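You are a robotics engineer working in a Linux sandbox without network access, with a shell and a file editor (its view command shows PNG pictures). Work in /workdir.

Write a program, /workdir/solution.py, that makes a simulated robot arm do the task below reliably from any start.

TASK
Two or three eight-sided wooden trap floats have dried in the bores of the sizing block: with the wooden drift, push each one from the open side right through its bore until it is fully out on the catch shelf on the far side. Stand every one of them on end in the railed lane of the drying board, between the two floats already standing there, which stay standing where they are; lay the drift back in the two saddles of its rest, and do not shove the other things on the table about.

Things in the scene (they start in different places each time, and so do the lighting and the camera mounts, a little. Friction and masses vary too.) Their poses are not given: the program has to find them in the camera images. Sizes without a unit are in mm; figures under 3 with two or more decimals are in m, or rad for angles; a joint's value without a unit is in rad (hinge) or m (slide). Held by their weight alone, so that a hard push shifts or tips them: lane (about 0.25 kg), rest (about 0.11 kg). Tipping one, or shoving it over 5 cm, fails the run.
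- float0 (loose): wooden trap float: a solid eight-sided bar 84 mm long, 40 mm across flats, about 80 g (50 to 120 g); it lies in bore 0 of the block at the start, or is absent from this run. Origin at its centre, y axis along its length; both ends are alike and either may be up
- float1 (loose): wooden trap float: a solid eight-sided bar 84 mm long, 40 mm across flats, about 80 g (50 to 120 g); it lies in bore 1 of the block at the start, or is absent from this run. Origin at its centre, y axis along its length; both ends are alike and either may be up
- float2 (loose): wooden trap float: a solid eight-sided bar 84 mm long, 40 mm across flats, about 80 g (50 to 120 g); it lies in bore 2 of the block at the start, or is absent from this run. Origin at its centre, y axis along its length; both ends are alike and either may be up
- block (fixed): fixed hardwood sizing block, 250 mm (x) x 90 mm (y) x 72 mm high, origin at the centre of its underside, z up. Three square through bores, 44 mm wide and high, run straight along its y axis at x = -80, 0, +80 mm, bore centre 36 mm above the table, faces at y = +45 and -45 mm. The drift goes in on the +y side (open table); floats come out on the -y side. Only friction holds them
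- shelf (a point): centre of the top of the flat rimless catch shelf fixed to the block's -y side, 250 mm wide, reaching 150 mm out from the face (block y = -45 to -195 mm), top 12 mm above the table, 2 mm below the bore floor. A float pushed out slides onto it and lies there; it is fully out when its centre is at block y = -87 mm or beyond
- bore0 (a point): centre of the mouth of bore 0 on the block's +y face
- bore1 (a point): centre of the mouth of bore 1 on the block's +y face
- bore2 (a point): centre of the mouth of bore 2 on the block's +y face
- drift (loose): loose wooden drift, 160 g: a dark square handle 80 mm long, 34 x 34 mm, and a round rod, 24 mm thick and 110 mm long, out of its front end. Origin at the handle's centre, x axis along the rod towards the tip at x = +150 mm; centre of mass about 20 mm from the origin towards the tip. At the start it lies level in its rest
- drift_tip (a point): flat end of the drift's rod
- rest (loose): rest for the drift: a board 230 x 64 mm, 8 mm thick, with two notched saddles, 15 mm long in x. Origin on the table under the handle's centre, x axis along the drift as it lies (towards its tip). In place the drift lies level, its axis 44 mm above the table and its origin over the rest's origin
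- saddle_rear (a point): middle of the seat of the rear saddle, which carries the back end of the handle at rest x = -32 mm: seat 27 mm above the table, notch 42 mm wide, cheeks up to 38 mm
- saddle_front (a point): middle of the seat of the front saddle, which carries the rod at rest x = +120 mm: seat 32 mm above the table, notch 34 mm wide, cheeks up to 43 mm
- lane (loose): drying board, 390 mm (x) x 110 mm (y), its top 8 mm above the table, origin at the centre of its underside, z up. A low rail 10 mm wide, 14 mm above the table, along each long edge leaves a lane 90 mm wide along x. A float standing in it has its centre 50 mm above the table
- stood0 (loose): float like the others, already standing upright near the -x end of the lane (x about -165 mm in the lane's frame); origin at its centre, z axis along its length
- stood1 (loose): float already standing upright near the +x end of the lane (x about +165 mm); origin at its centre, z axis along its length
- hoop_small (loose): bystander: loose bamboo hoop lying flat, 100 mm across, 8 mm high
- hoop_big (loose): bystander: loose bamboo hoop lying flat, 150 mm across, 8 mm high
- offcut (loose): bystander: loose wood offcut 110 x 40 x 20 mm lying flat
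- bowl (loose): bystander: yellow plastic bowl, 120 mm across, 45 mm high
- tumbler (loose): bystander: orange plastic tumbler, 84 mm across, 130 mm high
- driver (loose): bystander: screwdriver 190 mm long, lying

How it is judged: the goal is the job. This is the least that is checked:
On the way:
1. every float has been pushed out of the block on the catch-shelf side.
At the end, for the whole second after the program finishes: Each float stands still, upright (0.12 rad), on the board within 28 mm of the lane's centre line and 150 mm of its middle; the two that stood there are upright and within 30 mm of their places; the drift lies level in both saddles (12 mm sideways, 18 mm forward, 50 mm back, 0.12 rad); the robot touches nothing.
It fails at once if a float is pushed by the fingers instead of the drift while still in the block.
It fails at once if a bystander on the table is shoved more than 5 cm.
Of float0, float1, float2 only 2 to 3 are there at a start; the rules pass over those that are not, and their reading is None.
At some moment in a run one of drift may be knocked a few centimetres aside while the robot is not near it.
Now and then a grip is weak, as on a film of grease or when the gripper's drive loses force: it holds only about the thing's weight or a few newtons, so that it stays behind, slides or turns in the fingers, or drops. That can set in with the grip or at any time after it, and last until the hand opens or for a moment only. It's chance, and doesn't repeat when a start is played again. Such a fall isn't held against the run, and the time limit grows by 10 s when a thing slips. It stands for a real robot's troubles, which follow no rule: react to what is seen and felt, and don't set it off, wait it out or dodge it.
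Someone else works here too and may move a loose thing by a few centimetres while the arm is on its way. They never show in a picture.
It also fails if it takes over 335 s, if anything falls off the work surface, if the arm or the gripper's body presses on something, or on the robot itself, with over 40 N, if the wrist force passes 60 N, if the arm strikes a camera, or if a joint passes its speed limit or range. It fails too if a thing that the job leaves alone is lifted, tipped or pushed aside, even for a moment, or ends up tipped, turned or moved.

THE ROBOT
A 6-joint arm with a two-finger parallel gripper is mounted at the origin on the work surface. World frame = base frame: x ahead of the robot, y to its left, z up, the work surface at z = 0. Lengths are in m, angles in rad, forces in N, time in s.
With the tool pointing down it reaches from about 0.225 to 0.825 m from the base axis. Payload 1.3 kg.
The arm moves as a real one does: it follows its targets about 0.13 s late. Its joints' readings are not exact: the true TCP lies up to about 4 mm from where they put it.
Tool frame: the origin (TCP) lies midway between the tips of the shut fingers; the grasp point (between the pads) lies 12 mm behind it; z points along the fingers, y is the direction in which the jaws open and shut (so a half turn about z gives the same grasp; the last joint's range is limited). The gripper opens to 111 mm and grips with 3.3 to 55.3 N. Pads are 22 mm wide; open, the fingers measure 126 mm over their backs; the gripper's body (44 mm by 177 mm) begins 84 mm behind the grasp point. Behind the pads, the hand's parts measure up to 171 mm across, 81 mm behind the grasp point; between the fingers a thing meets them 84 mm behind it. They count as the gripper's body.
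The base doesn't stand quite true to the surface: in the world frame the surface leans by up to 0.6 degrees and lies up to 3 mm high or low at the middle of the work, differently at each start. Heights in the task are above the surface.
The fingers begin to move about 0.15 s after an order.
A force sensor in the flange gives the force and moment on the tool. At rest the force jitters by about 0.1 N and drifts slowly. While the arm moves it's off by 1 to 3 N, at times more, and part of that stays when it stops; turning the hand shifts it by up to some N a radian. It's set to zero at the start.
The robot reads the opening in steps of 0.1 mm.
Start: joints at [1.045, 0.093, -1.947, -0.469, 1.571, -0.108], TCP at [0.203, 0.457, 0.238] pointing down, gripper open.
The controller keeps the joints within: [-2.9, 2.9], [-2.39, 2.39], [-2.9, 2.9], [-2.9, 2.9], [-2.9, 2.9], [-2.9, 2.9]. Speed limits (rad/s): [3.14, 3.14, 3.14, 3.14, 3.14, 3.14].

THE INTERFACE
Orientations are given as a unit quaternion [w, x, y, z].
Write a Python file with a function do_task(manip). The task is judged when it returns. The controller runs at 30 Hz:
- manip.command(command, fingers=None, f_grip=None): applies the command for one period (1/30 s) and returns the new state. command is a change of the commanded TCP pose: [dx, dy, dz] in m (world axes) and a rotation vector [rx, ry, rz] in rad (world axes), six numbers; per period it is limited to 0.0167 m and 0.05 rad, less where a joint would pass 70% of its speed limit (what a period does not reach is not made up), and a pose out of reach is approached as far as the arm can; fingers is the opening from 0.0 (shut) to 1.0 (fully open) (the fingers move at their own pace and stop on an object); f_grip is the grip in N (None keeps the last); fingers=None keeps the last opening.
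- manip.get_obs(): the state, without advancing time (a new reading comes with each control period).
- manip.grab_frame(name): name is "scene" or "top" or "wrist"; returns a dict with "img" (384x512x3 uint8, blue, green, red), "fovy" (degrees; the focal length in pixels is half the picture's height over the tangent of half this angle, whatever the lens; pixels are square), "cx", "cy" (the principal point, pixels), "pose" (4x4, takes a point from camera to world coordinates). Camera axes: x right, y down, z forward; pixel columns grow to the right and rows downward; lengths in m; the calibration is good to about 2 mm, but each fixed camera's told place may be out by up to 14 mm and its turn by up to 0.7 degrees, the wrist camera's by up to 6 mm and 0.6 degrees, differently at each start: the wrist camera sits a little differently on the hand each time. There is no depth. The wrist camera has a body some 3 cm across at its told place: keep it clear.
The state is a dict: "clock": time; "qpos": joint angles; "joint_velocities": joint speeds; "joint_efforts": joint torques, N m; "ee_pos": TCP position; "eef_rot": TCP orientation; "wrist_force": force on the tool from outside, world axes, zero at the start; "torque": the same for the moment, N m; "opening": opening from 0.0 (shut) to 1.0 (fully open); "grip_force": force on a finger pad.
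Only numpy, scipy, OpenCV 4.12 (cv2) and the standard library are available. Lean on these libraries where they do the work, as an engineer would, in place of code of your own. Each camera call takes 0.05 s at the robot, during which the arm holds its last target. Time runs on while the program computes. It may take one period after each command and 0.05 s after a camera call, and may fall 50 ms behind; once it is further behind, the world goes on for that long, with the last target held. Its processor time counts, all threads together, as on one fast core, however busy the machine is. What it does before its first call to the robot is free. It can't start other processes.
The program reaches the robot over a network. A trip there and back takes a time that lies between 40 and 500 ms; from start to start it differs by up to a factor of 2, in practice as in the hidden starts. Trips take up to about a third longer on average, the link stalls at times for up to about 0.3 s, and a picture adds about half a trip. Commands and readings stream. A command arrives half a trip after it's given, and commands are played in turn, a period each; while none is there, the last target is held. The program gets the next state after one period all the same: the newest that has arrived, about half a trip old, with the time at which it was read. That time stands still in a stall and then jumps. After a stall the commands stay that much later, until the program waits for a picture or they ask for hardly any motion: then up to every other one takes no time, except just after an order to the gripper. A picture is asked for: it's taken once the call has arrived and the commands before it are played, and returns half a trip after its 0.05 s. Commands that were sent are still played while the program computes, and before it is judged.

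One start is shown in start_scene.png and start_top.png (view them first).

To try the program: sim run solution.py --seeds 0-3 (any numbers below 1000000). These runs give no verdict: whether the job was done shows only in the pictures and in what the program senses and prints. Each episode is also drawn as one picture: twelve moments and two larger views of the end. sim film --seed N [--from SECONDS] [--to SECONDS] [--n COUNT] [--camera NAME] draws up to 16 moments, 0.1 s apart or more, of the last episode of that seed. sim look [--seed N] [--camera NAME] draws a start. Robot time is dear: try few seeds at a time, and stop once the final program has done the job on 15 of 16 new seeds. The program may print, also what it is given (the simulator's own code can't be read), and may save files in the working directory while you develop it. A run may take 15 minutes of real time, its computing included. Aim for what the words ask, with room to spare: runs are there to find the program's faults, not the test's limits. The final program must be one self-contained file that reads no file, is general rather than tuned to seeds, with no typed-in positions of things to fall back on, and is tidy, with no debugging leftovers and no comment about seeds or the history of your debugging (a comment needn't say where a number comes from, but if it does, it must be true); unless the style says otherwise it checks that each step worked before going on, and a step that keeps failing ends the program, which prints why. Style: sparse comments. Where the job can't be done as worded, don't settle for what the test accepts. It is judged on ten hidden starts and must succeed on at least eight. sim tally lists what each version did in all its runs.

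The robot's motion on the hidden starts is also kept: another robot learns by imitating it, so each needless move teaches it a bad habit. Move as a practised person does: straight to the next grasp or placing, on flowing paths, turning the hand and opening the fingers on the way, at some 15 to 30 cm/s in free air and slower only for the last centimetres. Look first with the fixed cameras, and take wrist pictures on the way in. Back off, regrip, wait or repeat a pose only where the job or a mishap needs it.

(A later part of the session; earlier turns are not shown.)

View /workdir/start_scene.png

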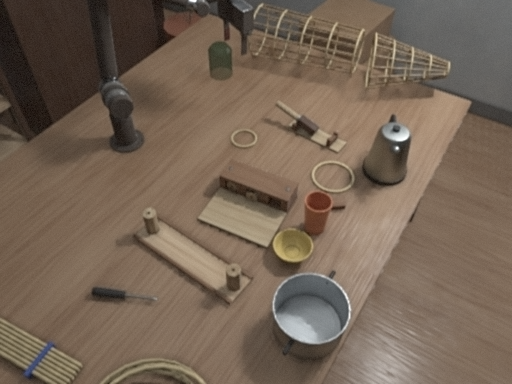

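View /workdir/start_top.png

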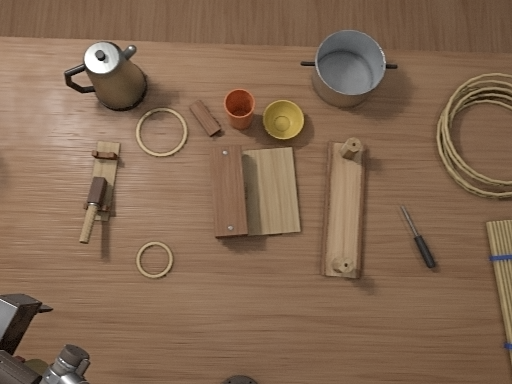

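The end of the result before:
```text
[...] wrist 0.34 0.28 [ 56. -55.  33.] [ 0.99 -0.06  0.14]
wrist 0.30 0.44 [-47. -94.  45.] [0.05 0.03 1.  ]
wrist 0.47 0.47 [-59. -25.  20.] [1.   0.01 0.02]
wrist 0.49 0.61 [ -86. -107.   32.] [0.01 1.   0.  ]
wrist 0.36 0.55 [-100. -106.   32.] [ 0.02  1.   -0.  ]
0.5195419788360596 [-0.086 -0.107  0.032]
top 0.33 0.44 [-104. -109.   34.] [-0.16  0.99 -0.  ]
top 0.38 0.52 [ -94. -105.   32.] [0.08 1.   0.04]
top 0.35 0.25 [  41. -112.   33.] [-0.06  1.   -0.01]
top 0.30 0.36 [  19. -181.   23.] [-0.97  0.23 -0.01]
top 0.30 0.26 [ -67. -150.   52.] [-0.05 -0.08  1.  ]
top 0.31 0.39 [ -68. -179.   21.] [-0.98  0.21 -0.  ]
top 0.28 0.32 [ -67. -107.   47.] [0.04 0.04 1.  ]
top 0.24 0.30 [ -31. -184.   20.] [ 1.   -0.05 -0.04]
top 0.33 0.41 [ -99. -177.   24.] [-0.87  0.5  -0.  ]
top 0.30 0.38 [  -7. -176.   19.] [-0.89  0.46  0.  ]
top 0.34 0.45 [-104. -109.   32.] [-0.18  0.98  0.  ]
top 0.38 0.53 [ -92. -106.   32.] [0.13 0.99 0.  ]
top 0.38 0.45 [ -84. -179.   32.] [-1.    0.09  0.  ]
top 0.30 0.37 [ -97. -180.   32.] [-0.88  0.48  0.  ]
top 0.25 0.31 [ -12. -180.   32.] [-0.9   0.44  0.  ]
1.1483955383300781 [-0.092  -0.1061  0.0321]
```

```bash
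cd /workdir && cat > e6.py <<'E'
from ed import sub
sub('e','self.picked_at = world.relative(name, "table")','self.picked_at, self.searched = world.relative(name, "table"), []')
s=open('src/e_task.py').read()
a=s.index('        return (world.choose(name, world.shape[name], near'); b=s.index('    # -------- planning')
s=s[:a]+'''        merit = world.choose(name, shape, near, doubt, pictures, .36, "hand", keep)
        if merit < .5:
            far = guesses(range(-75, 76, 15))
            return world.choose(name, shape, far, in_fingers(8, 7), pictures, max(merit + .07, .42), "hand") or merit
        return merit

'''+s[b:]
s=s.replace("T, pads = world.local[name], at(z=-.012)","T, shape, pads = world.local[name], world.shape[name], at(z=-.012)")
open('src/e_task.py','w').write(s)
E
python3 e6.py; cat > inj.py <<'E'

# plan: list of (thing prefix, phase, periods after the phase starts, kind); each fires once, in order
_S={'n':None,'phase':None,'end':-1,'i':0}
def _wrap(fn):
    f=getattr(Job,fn)
    def g(self,*a,**k):
        _S['phase']=fn; _S['n']=0; return f(self,*a,**k)
    setattr(Job,fn,g)
for _f in ('push_all','lay_drift','stand'): _wrap(_f)
_dt=do_task
def do_task(m):
    _S.update(n=None,phase=None,end=-1,i=0); _dt(m)
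def _inject(s,k):
    j=s.job
    if j is None: return k
    held=[n for n in j.world.shape if j.world.parent[n]=='hand']
    if _S['end']>=0:
        _S['end']-=1
        if _S['end']<0 and held: return dict(k,fingers=0.,f_grip=j.arm.grip)
        return k
    if not held or _S['i']>=len(PLAN): return k
    _S['n']+=1; ph,n,kind=PLAN[_S['i']]
    if ph==_S['phase'] and _S['n']==n:
        _S['i']+=1; print('INJECT',kind,held,'%.1f'%s.m.get_obs()['clock'])
        _S['end']=7 if kind=='drop' else 20
        return dict(k,fingers=(j.arm.width+.008)/STROKE) if kind=='drop' else dict(k,f_grip=3.3)
    return k
E
(cat inj.py; echo "PLAN=[('push_all',30,'drop'),('lay_drift',45,'drop'),('stand',40,'drop')]") > x2.py; python3 go.py 204-205 x2.py
```

```text
seed 204: ran (67.18 s, 5.17 s of it while the program computed)
  peaks (forces smoothed over 0.04 s; joint_speed as a share of its limit): {'wrist_N': 3.69, 'joint_speed': 0.61}; upsets: ['drift knocked at 58.4 s']
  printed:
    KEY 31796501
    INJECT drop ['drift'] 7.3
    push the floats out: the drift dropped or met something
    INJECT drop ['drift'] 22.3
    lay the drift in its rest: the drift dropped or met something
    INJECT drop ['float0'] 40.9
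    stand float0 in the lane: it has slipped
    finish the job: the drift has been moved
    DONE
    end drift [-8.3  3.9 44. ] [1.    0.017 0.001] floats [[40.0, 1.0, 50.0], [-38.0, 2.0, 50.0]]
seed 205: ran (85.77 s, 6.58 s of it while the program computed)
  peaks (forces smoothed over 0.04 s; joint_speed as a share of its limit): {'wrist_N': 4.89, 'joint_speed': 0.55}; upsets: ['drift knocked at 51.7 s']
  printed:
    KEY 33583117
    INJECT drop ['drift'] 7.6
    push the floats out: the drift dropped or met something
    INJECT drop ['drift'] 25.6
    lay the drift in its rest: the drift dropped or met something
    INJECT drop ['float0'] 44.5
    stand float0 in the lane: it has slipped
    finish the job: the drift has been moved
    DONE
    end drift [-6.8  0.9 44. ] [ 1.    -0.011  0.001] floats [[71.0, -1.0, 51.0], [-3.0, 2.0, 51.0], [-74.0, -0.0, 50.0]]
seed 204 drawn, picture: /workdir/pics/film_55_204.png
seed 205 drawn, picture: /workdir/pics/film_55_205.png
2 run
```

```bash
cd /workdir && export OMP_NUM_THREADS=1 OPENBLAS_NUM_THREADS=1 && python3 show.py 204 | cut -c1-200 | tail -n +9; python3 trace.py 204 40.5 44 4
```

View /workdir/m.png

View /workdir/pics/film_55_205.png

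```text
2.6 block [(3, 'w')] 0.59/-0.12 0.61/-0.12 0.60/-0.12 0.45/-0.10  d=[-5.3  4.5 -0. ] r=[-0. -0.  0.] hand [-0.4  0.4  0.3] tz -0.5
2.7 rest [(3, 'w')] 0.51/0.08 0.27/0.14 0.13/-0.01 0.37/0.18  d=[ 0.5 -3.  -0. ] r=[0.  0.  0.1] hand [-0.3  0.3  0.5] tz -0.1
4.5 rest [(4, 'w')] 0.73/0.02 0.21/0.01 0.28/0.14 0.41/0.08  d=[0.3 0.4 0. ] r=[-0.   0.  -0.1] hand [0.5 0.4 0.9] tz 0.3
4.6 drift [(4, 'w')] 0.64/0.84 0.46/0.85 0.43/0.86 0.64/0.84 0.64/0.84  d=[-0.6  1.4  0.2] r=[0.3 0.1 0.4] hand [0.5 0.4 1. ] tz 0.4
10.3 drift [(5, 'w')] 0.60/0.86 0.58/0.75 0.60/0.87 0.62/0.87 0.63/0.80 0.60/0.72 0.62/0.87 0.22/0.12 0.19/0.20 0.37/0.39 0.61/0.87  d=[-47.8   6.9 -45.3] r=[  1.3   6.5 -32.2] hand [-0.2  0.2  0.6] t
11.3 rest [(6, 'w')] 0.61/0.18 0.60/0.18 0.13/0.16 0.42/0.09  d=[-0.5 -0.2  0. ] r=[-0.  -0.  -0.1] hand [0.  0.4 1.6] tz 0.7
11.4 drift [(6, 'w')] 0.60/0.86 0.62/0.86 0.50/0.86 0.29/0.04 0.61/0.86  d=[-0.   0.9  0.1] r=[ 0.8 -0.2 -0.4] hand [0.  0.4 1.5] tz 0.6
15.1 drift [(7, 's'), (8, 'w')] 0.48/0.22 0.54/0.24 0.48/0.24 0.53/0.24 0.54/0.25 0.42/0.14 0.42/0.04  d=[ 2.  -0.3 -3.2] r=[ 0.1 -4.6  0.4] hand [ 0.1 -0.   0.9] tz 0.5
17.1 drift [(9, 'w')] 0.56/0.14 0.55/0.14 0.57/0.14  d=[ 0.  -0.2 -0.2] r=[-0.2  0.2  0. ] hand [ 0.  -0.   0.8] tz 0.5
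17.1 block [(9, 'w')] 0.56  d=[ 0.2 -1.4  0. ] r=[-0.  0.  0.] hand [ 0.9 -0.1  2.3] tz 1.1
20.8 drift [(10, 'w')] 0.61/0.15 0.65/0.15 0.63/0.15  d=[-0.1 -0.1 -0.9] r=[0.1 0.2 0.1] hand [ 0.8 -0.1  2. ] tz 1.1
20.8 block [(10, 'w')] 0.57  d=[-0.1  0.1 -0. ] r=[-0.  0.  0.] hand [0.6 0.2 2.3] tz 1.3
25.8 rest [(11, 's'), (12, 'w')] 0.56/0.24 0.56/0.23 0.32/0.34 0.57/0.23  d=[-0.1  1.  -0. ] r=[0.  0.  0.1] hand [ 0.3 -0.3  2. ] tz 1.3
25.9 drift [(11, 's'), (12, 'w')] 0.12/0.15 0.18/0.10 0.15/-0.12 0.16/0.09 FAIL d=[0. 0. 0.] r=[0. 0. 0.] hand [ 0.3 -0.3  2. ] tz 1.3
27.0 drift [(13, 'w')] 0.69/0.89 0.38/0.72 0.61/0.89 0.53/0.89 0.69/0.89 0.71/0.89 0.24/0.41 0.23/0.44 0.60/0.89 0.54/0.89 0.70/0.89 0.70/0.89  d=[-23.6  63.1  -7.9] r=[-2.4 -3.6 68.9] hand [ 0.5 -0.3
28.7 rest [(14, 's'), (15, 'w')] 0.61/0.30 0.60/0.30 0.23/0.15 0.25/0.13  d=[0.1 0.1 0. ] r=[-0.   0.   0.1] hand [0.4 0.4 1.6] tz 1.3
28.8 drift [(14, 's'), (15, 'w')] 0.61/0.85 0.61/0.85 0.38/0.66 0.49/0.55 0.61/0.84  d=[ 0.4 -0.  -0.1] r=[-0.   0.1 -0.1] hand [0.4 0.5 1.3] tz 1.2
32.5 drift [(16, 's'), (17, 'w')] 0.55/0.28 0.50/0.25 0.57/0.24 0.50/0.29 0.51/0.29 0.56/0.24 0.46/0.13  d=[ 0.5 -0.1 -1.6] r=[ 0.1  0.1 -0. ] hand [-0.2  0.7  0.9] tz 1.2
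32.6 rest [(16, 's'), (17, 'w')] 0.59/0.31 0.59/0.31 0.25/0.16 0.37/0.05  d=[-0.1 -0.   0. ] r=[-0. -0. -0.] hand [-0.4  0.7  1.1] tz 1.2
35.4 rest [(18, 's'), (19, 'w')] 0.60/0.10 0.60/0.11 0.40/0.02 0.20/0.06  d=[ 0.2  0.3 -0. ] r=[0.  0.  0.1] hand [-0.3  0.7  0.7] tz 1.2
35.6 drift [(18, 's'), (19, 'w')] 0.59/0.85 0.59/0.85 0.44/0.87 0.39/0.54 0.58/0.85  d=[ 0.   0.7 -0. ] r=[0.  0.2 0.1] hand [-0.3  0.8  0.6] tz 1.1
38.0 block [(20, 'w')] 0.73  d=[ 0.2 -0.1 -0. ] r=[-0.  0. -0.] hand [-0.3 -0.4  1. ] tz 1.4
38.0 float0 [(20, 'w')] 0.57/0.43 0.59/0.42 0.48/0.43 0.17/0.09 0.54/0.43  d=[-1.8 -0.2  0.1] r=[-0.5  0.1  0.2] hand [-0.4 -0.4  1. ] tz 1.4
42.0 float0 [(21, 's'), (22, 'w')] 0.14/-0.03 0.15/0.03 0.17/0.07 0.15/-0.02 0.17/0.03 0.16/0.02 0.16/0.06 FAIL d=[0. 0. 0.] r=[0. 0. 0.] hand [ 0.7 -0.2  0.2] tz 1.4
42.3 float0 [(21, 's'), (22, 'w')] 0.16/-0.00 0.20/-0.00 0.21/-0.09 0.25/0.09 0.21/0.06 0.24/0.07 0.15/0.07 0.16/0.02 0.13/-0.10 0.16/-0.04 0.17/0.05 0.17/0.03 0.13/-0.04 0.17/-0.03 0.15/-0.14 0.24/-0
44.5 float0 [(23, 'w')] 0.45/0.30 0.51/0.19 0.40/0.32 0.32/0.32 0.20/0.26 0.52/0.20 0.43/0.26 0.36/0.33 0.34/0.29 0.23/0.18 0.24/0.23 0.55/0.23 0.31/0.30 0.30/0.01 0.27/0.18 0.31/0.30 0.27/0.35  d=[66
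45.8 float0 [(24, 'w')] 0.55/0.32 0.55/0.31 0.55/0.32 0.56/0.29 0.54/0.32  d=[-0.9  0.2  0.2] r=[0.2 0.1 0.3] hand [ 0.3 -0.1  0. ] tz 1.2
49.8 float0 [(25, 's'), (26, 'w')] 0.60/0.26 0.49/0.26 0.60/0.26 0.44/0.23 0.57/0.26 0.60/0.26 0.61/0.26  d=[-0.2  0.1  0.8] r=[ 0.  -0.3 -0.1] hand [ 0.5  0.7 -0.4] tz 1.2
50.0 lane [(25, 's'), (26, 'w')] 0.47/0.25 0.46/0.25 0.43/0.22 0.41/0.22  d=[ 0.2 -0.7  0. ] r=[0.  0.  0.1] hand [0.2 0.7 0.3] tz 1.3
52.6 float0 [(27, 'w')] 0.59/0.56 0.59/0.56 0.22/0.15 0.14/0.01  d=[-0.1 -0.1 -0. ] r=[-0.   0.3  0.2] hand [0.2 0.6 0.4] tz 1.4
54.3 block [(28, 'w')] 0.69  d=[ 0.2 -0.2 -0. ] r=[-0.  0. -0.] hand [-0.3 -0.3  1.3] tz 1.5
54.4 float2 [(28, 'w')] 0.56/0.44 0.58/0.44 0.22/0.07 0.46/0.08 0.49/0.44  d=[-5.7  0.3 -0.1] r=[ 0.2 -0.1  0.2] hand [-0.2 -0.3  1.2] tz 1.5
58.2 float2 [(29, 's'), (30, 'w')] 0.60/0.26 0.48/0.24 0.59/0.26 0.45/0.22 0.54/0.25 0.58/0.25 0.51/0.25  d=[-1.2 -0.1  0.6] r=[-0.2 -0.  -0.5] hand [ 1.6  0.6 -0.7] tz 1.4
58.3 lane [(29, 's'), (30, 'w')] 0.49/0.26 0.48/0.26 0.50/0.26 0.35/0.18  d=[-0.9 -1.4  0. ] r=[0.  0.  0.3] hand [ 0.7  0.4 -0.2] tz 1.3
58.4 float0 [(29, 's'), (30, 'w')] 0.54/0.31 0.54/0.33 0.16/-0.02 0.21/-0.08  d=[-0.2  0.4 -0.3] r=[-1.5  0.4  0.2] hand [ 0.7  0.2 -0.1] tz 1.4
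61.1 float2 [(31, 'w')] 0.56/0.53 0.55/0.54 0.14/-0.19 0.13/0.13  d=[-0.  -0.1 -1.1] r=[0.3 0.2 0. ] hand [ 0.6  0.2 -0.1] tz 1.4
61.4 float0 [(32, 't'), (33, 's')] 0.53/0.38 0.53/0.38 0.27/0.17 0.22/0.04  d=[ 0.   0.6 -0.7] r=[ 0.2 -0.1 -0. ] hand [ 0.6  0.1 -0.1] tz 1.3
61.5 float2 [(32, 't'), (33, 's')] 0.55/0.40 0.55/0.50 0.27/0.29 0.14/0.16  d=[-0.   0.4 -0.9] r=[ 0.4 -0.1  0. ] hand [ 0.3 -0.  -0. ] tz 1.3
61.6 drift [(32, 't'), (33, 's')] 0.24/0.50 0.65/0.83 0.61/0.83 0.56/0.60 0.65/0.84 0.37/0.45 0.64/0.83 0.66/0.83  d=[-13.4  24.6   0.1] r=[ 0.1 -0.2 -4.4] hand [ 0.3 -0.  -0. ] tz 1.3
65.1 rest [(34, 's'), (35, 'w')] 0.26/-0.02 0.61/0.15 0.18/0.10 0.23/-0.00  d=[-11.1  21.2   0. ] r=[-0.   0.  -5.5] hand [0.1 0.3 0.3] tz 1.3
65.2 drift [(34, 's'), (35, 'w')] 0.59/0.84 0.59/0.84 0.44/0.88 0.32/0.60 0.59/0.84 0.59/0.84  d=[-1.7  1.  -0.2] r=[ 0.1  0.1 -0.5] hand [-0.   0.4  0.3] tz 1.3
65.6 float0 [(36, 't'), (37, 's')] 0.54/0.37 0.53/0.36 0.21/0.20 0.16/-0.09  d=[-0.   0.3 -0.4] r=[ 0.1 -0.   0. ] hand [-0.   0.4  0.2] tz 1.3
65.6 float2 [(36, 't'), (37, 's')] 0.59/0.36 0.59/0.42 0.19/0.36 0.20/0.13  d=[-0.   0.1 -0.1] r=[ 0.9 -0.1  0. ] hand [-0.1  0.4  0.2] tz 1.3
65.8 drift [(36, 't'), (37, 's')] 0.53/0.43 0.51/0.43 0.49/0.45 0.48/0.23 0.54/0.47 0.54/0.43 0.43/0.44 0.29/0.18 0.27/0.15 0.55/0.47  d=[1.4 0.1 0.1] r=[-0.1 -0.1  0.4] hand [-0.1  0.4  0.2] tz 1.3
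40.54 p [457.8 -79.7  89.1] e [ -9.3  40.4 -11.7] r [11.6  0.4 -0.4] F [-1.   0.9  0.3] M [-0.38  0.03  0.  ] tau [ 1.6 -2.9  0.3] w 39.8 g 30
40.67 p [ 461.4 -115.2   94.1] e [-9.6 40.7 -6.9] r [12.1  0.3 -0.6] F [ 0.7  0.  -2.5] M [-0.24  0.02  0.02] tau [ 1.7 -3.   0.2] w 39.8 g 30
40.81 p [ 466.  -151.1   98.2] e [-9.  40.6 -2.7] r [12.1 -0.1 -0.6] F [ 0.6  0.8 -1.8] M [-0.12 -0.02 -0.  ] tau [ 1.6 -3.  -0. ] w 39.8 g 30
40.94 p [ 470.3 -186.9   98.9] e [-8.7 40.5 -2. ] r [12.1 -0.2 -0.5] F [ 0.  -1.2 -1.2] M [-0.01  0.07 -0.01] tau [ 1.5 -3.4 -0.1] w 39.8 g 30
41.08 p [ 477.1 -220.7   99.4] e [-5.8 42.5 -1.2] r [12.7 -0.7 -0.4] F [ 0.4 -0.5 -1.9] M [ 0.15  0.   -0.01] tau [ 1.2 -3.4 -0.4] w 39.8 g 30
41.21 p [ 482.2 -257.7   99.7] e [-4.6 41.   0.8] r [12.5 -0.9 -0.3] F [-0.4  0.4  0.1] M [0.16 0.01 0.  ] tau [ 1.4 -2.9 -0.4] w 45.8 g 0
41.34 p [ 485.5 -292.6   96.3] e [-4.4 32.9 -0.7] r [10.3 -0.6 -0.1] F [-0.4  0.4  0.8] M [0.28 0.02 0.  ] tau [ 1.5 -3.2 -0.5] w 47.8 g 0
41.48 p [ 488.3 -319.1   93.1] e [-2.5 14.4 -3.2] r [ 5.  -0.3  0.2] F [ 0.1 -0.9 -0.8] M [ 0.32 -0.   -0.01] tau [-0.6 -3.4 -0.6] w 39.1 g 0
42.38 p [ 490.9 -333.1   96.2] e [ 0.1  0.5 -0.1] r [ 0.1 -0.   0.1] F [-0.2 -1.5 -0.1] M [ 0.34  0.02 -0.04] tau [ 1.5 -3.3 -0.6] w 0.4 g 0
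42.51 p [ 490.9 -333.1   96.3] e [ 0.1  0.5 -0.1] r [ 0.  -0.   0.1] F [-0.3 -1.5  0.2] M [ 0.34  0.02 -0.04] tau [ 1.6 -3.2 -0.6] w 2.3 g 0
42.64 p [ 490.9 -333.1   96.3] e [ 0.1  0.5 -0. ] r [ 0.  -0.   0.1] F [-0.5 -1.6 -0. ] M [ 0.34  0.03 -0.04] tau [ 1.5 -3.2 -0.7] w 20.3 g 0
42.77 p [ 490.9 -333.1   96.3] e [0.1 0.5 0. ] r [ 0.  -0.   0.1] F [-0.5 -1.8  0.1] M [ 0.35  0.03 -0.05] tau [ 1.6 -3.2 -0.6] w 41.2 g 0
42.91 p [ 490.9 -333.2   96.3] e [0.1 0.5 0. ] r [ 0.  -0.   0.1] F [-0.7 -1.6  0.1] M [ 0.34  0.03 -0.05] tau [ 1.6 -3.2 -0.6] w 60.6 g 0
43.04 p [ 490.9 -333.2   96.3] e [ 0.1  0.5 -0.1] r [ 0.  -0.   0.1] F [-0.7 -1.6  0.1] M [ 0.33  0.04 -0.05] tau [ 1.6 -3.2 -0.6] w 63.8 g 0
43.17 p [ 490.9 -333.2   96.3] e [ 0.2  0.4 -3.3] r [-0. -0.  0.] F [-0.9 -2.   0.4] M [ 0.33  0.02 -0.05] tau [ 1.5 -2.7 -0.6] w 64.0 g 0
43.31 p [ 490.4 -332.8   95.7] e [ -0.3   1.2 -16.1] r [-0.4  0.3  0. ] F [ 0.2 -1.3 -0.9] M [ 0.4  -0.   -0.01] tau [ 0.9 -1.4 -0.5] w 64.0 g 0
43.44 p [ 491.2 -331.3  106.1] e [  0.5   7.6 -28.1] r [-4.4  0.4  0.3] F [-0.4 -1.  -1.2] M [ 0.35  0.03 -0.04] tau [-1.8 -1.2 -0.3] w 64.0 g 0
43.58 p [ 495.3 -330.4  125.6] e [  4.4  18.1 -26.8] r [-9.4  0.3  1. ] F [-0.7 -0.3 -0.1] M [ 0.37 -0.    0.01] tau [-3.9 -1.3 -0.3] w 64.0 g 0
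43.71 p [ 496.2 -340.8  145.2] e [  5.1  18.1 -21.4] r [-11.3   0.2   1. ] F [ 1.   0.7 -0.3] M [0.3  0.02 0.  ] tau [-2.8 -1.1 -0.2] w 64.0 g 0
43.84 p [ 495.7 -351.8  159.7] e [  4.4  17.5 -24.9] r [-11.5   0.3   0.9] F [ 0.6 -1.1 -0.4] M [ 0.16  0.02 -0.02] tau [-2.  -1.2 -0.2] w 64.0 g 0
43.98 p [ 495.5 -362.9  177.1] e [  4.1  13.6 -20.4] r [-8.6  0.4  0.9] F [ 0.3 -1.9 -0. ] M [ 0.06  0.   -0.01] tau [-1.6 -1.  -0.1] w 64.0 g 0
```

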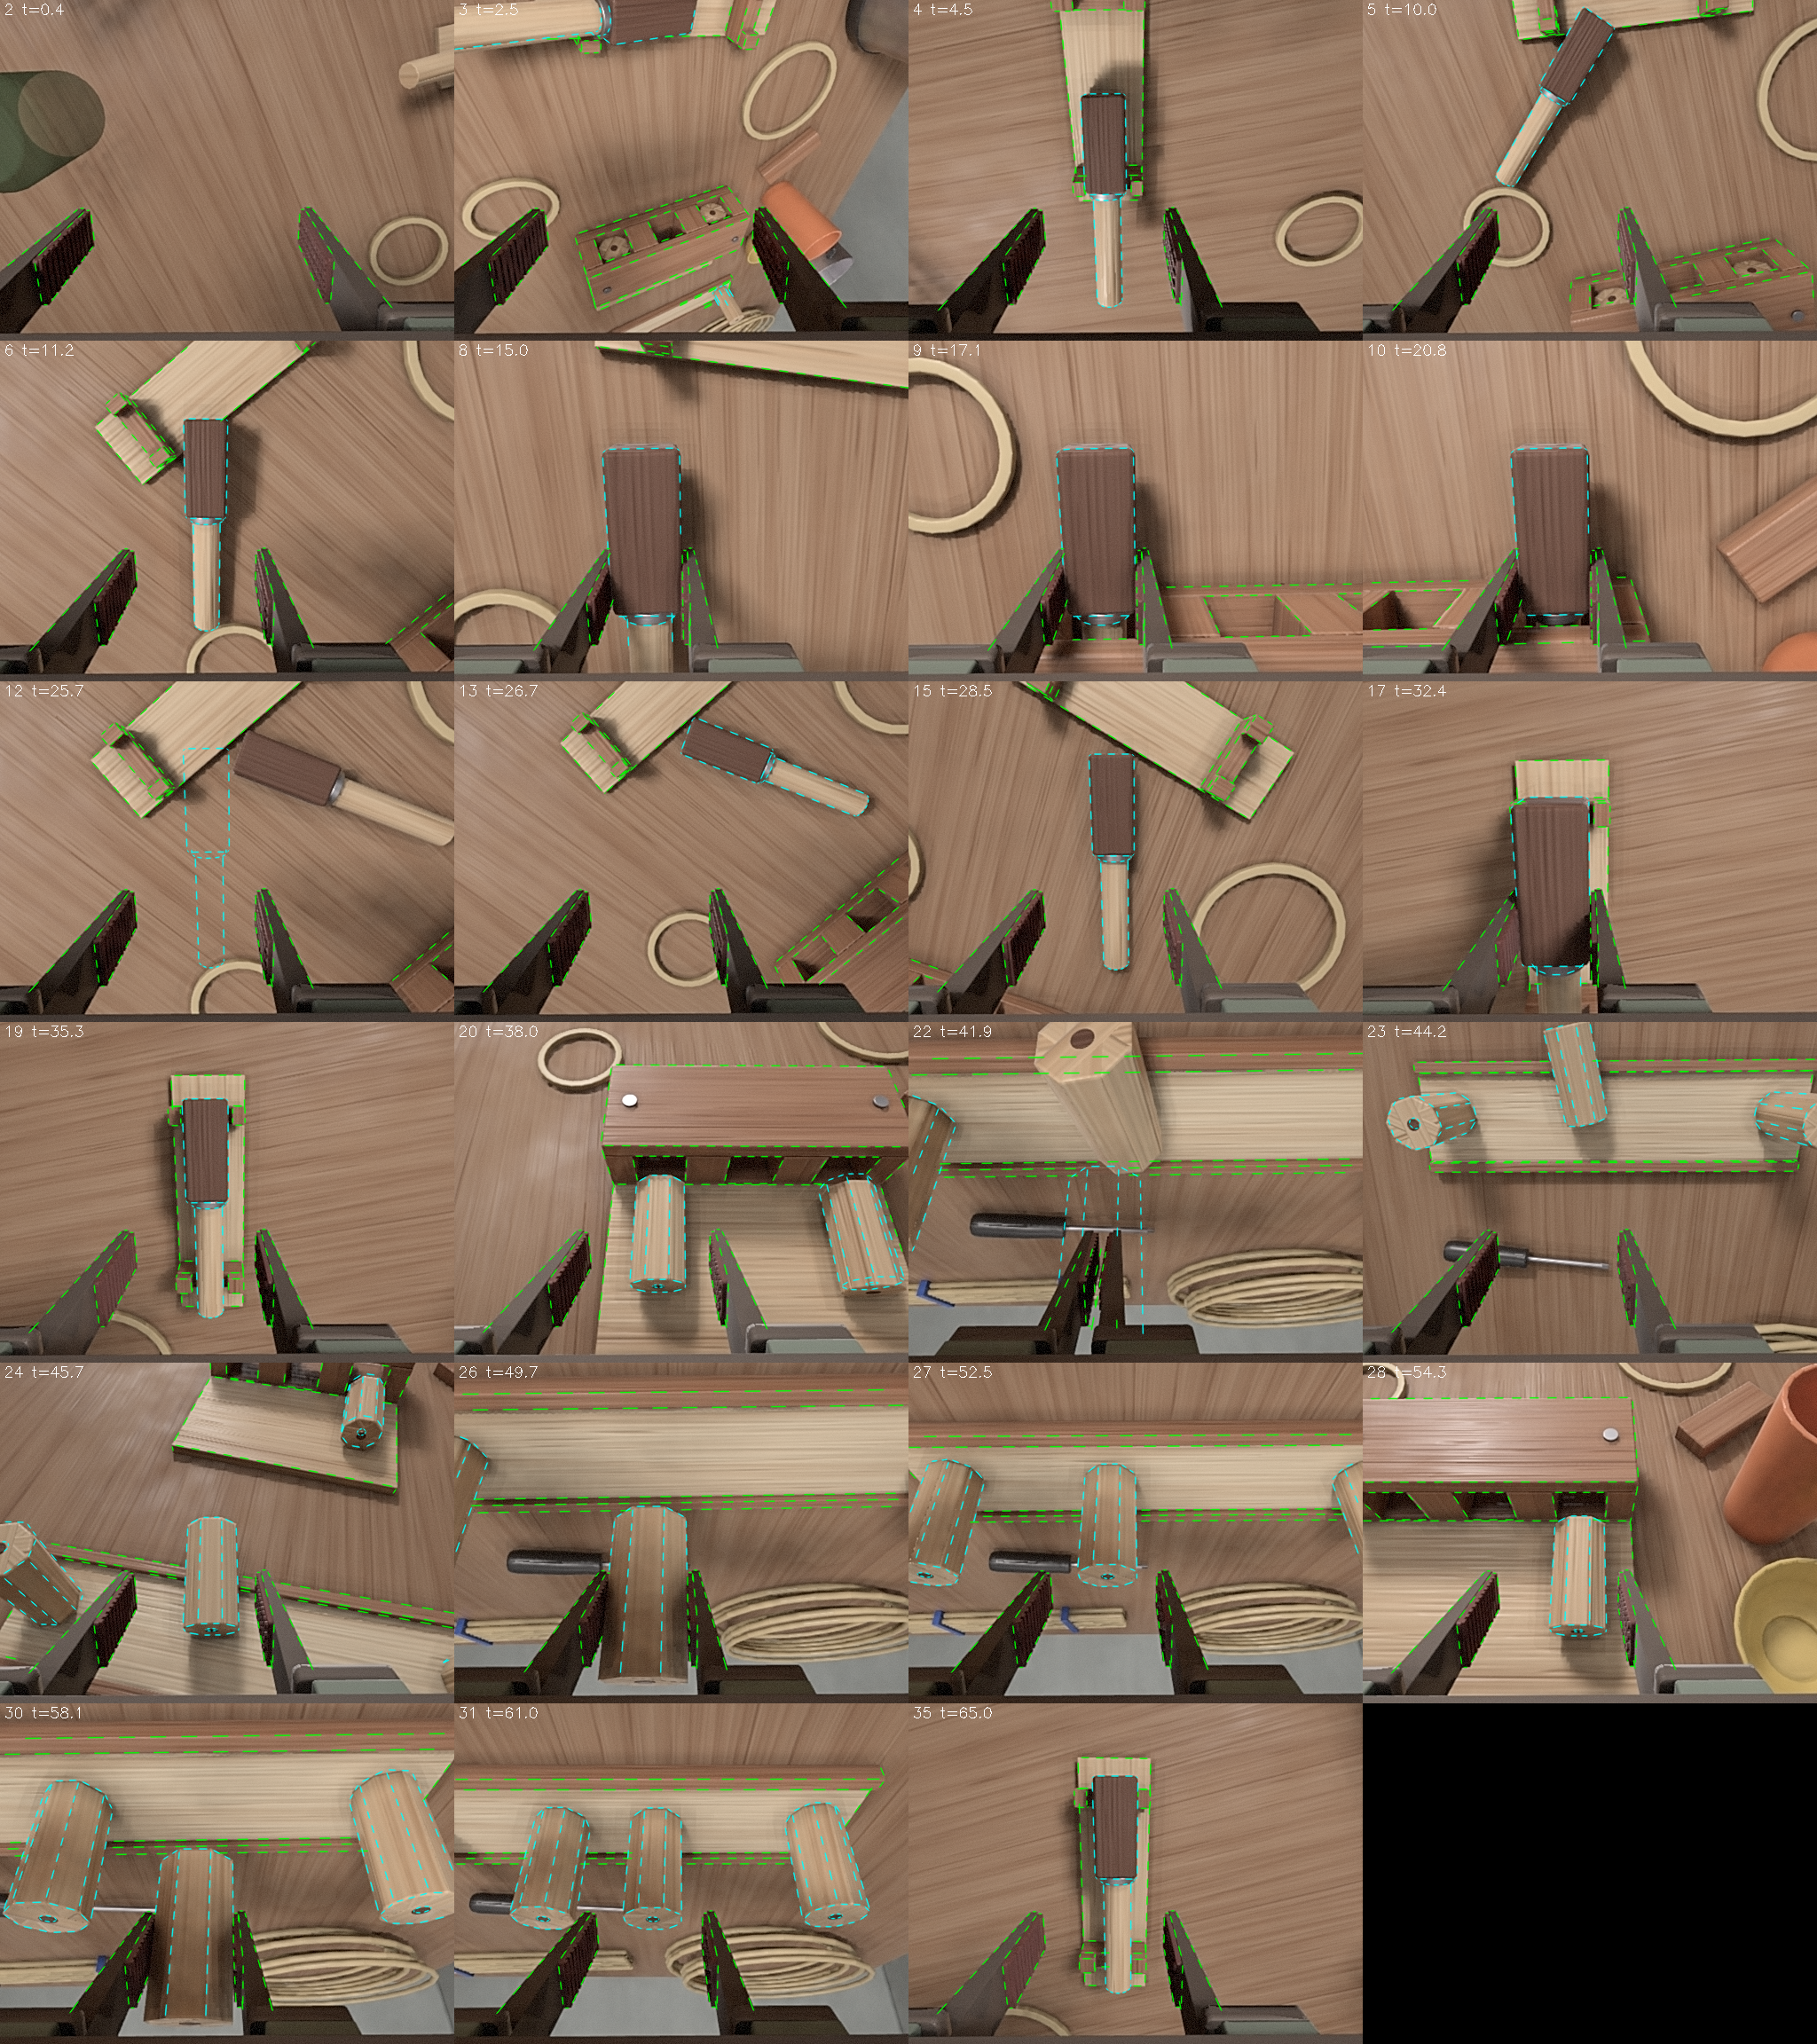

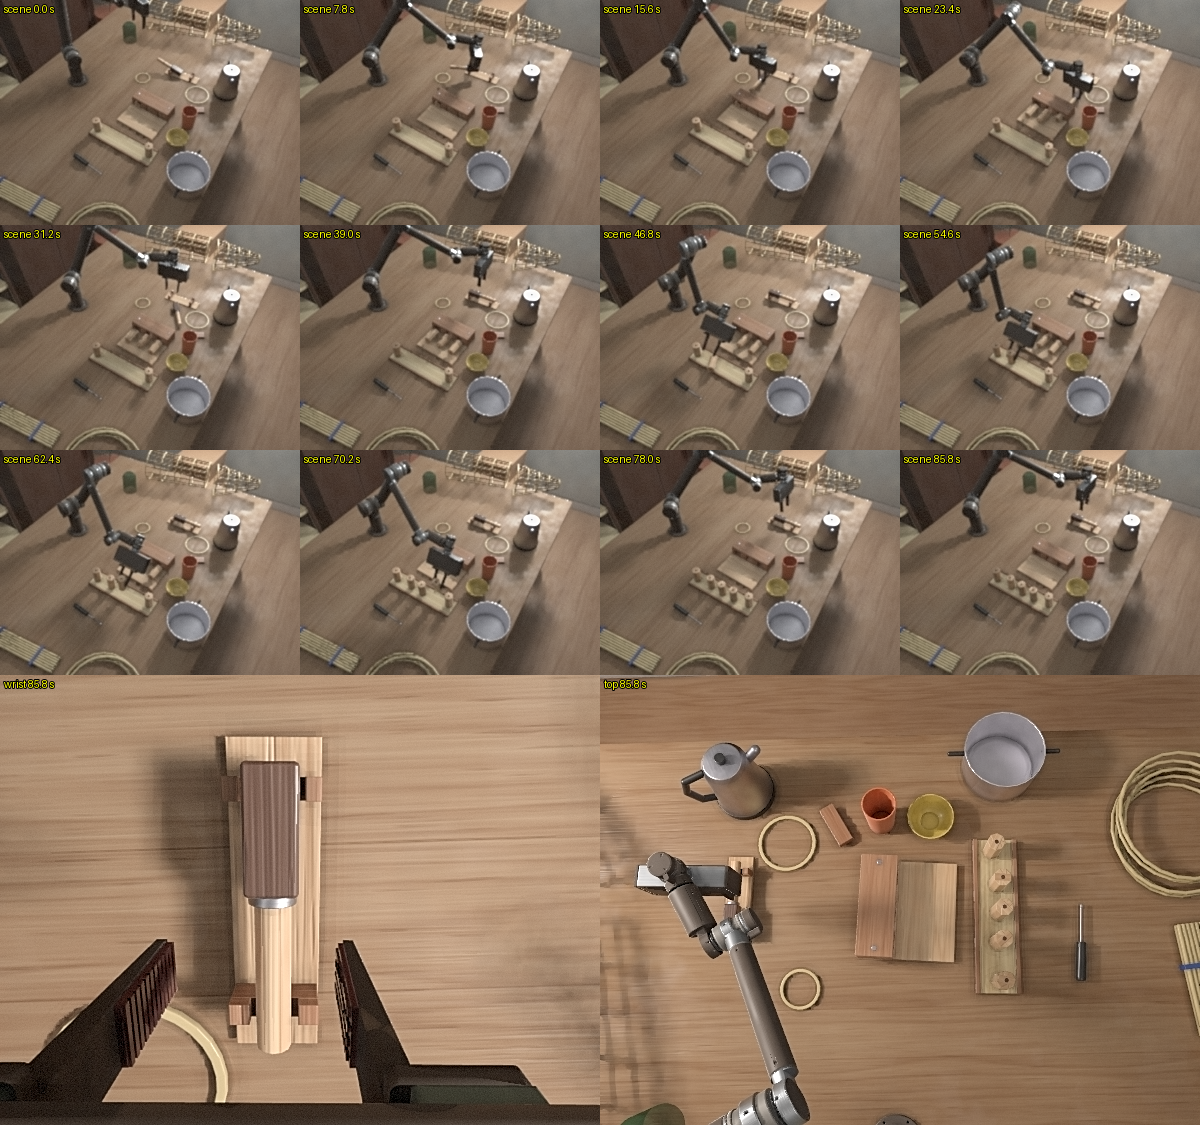

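```bash
cd /workdir && cat > e7.py <<'E'
from ed import sub
sub('e','elif np.linalg.norm((world.local[name] - self.picked_at)[:2, 3]) < .06:','elif close(world.local[name], self.picked_at, .1, 50):')
E
python3 e7.py; (cat inj.py; echo "PLAN=[('push_all',2,'drop'),('push_all',112,'drop'),('lay_drift',30,'weak'),('stand',15,'weak'),('stand',48,'drop'),('stand',56,'drop')]") > x2.py; python3 go.py 201,206 x2.py
```

```text
seed 201: ran (85.36 s, 5.28 s of it while the program computed)
  peaks (forces smoothed over 0.04 s; joint_speed as a share of its limit): {'wrist_N': 6.14, 'joint_speed': 0.52}; upsets: ['drift knocked at 45.1 s']
  printed:
    KEY 32673387
    INJECT drop ['drift'] 6.2
    INJECT drop ['drift'] 10.6
    push the floats out: the drift has slipped
    INJECT weak ['drift'] 23.3
    INJECT weak ['float0'] 32.8
    INJECT drop ['float0'] 35.1
    INJECT drop ['float0'] 35.6
    finish the job: the drift has been moved
    lay the drift in its rest: the drift dropped or met something
    lay the drift in its rest: the drift has slipped
    lay the drift in its rest: the drift dropped or met something
    lay the drift in its rest: the drift has slipped
    DONE
    end drift [-3.   1.1 44.1] [ 1.    -0.015  0.002] floats [[-37.0, -6.0, 50.0], [39.0, -1.0, 50.0]]
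seed 206: ran (110.57 s, 6.48 s of it while the program computed)
  peaks (forces smoothed over 0.04 s; joint_speed as a share of its limit): {'wrist_N': 11.23, 'joint_speed': 0.56}; upsets: ['drift knocked at 60.4 s']
  printed:
    KEY 32011978
    INJECT drop ['drift'] 6.7
    INJECT drop ['drift'] 11.1
    push the floats out: the drift has slipped
    INJECT weak ['drift'] 27.8
    lay the drift in its rest: the drift has slipped
    INJECT weak ['float0'] 46.5
    INJECT drop ['float0'] 49.0
    INJECT drop ['float0'] 49.5
    finish the job: the drift has been moved
    lay the drift in its rest: the drift has slipped
    lay the drift in its rest: the drift has slipped
    lay the drift in its rest: the drift has slipped
    finish the job: the drift has been moved
    DONE
    end drift [ 1.9 -1.  44.1] [1.    0.011 0.001] floats [[75.0, 1.0, 51.0], [-0.0, 1.0, 50.0], [-75.0, 4.0, 50.0]]
seed 201 drawn, picture: /workdir/pics/film_57_201.png
seed 206 drawn, picture: /workdir/pics/film_57_206.png
2 run
```

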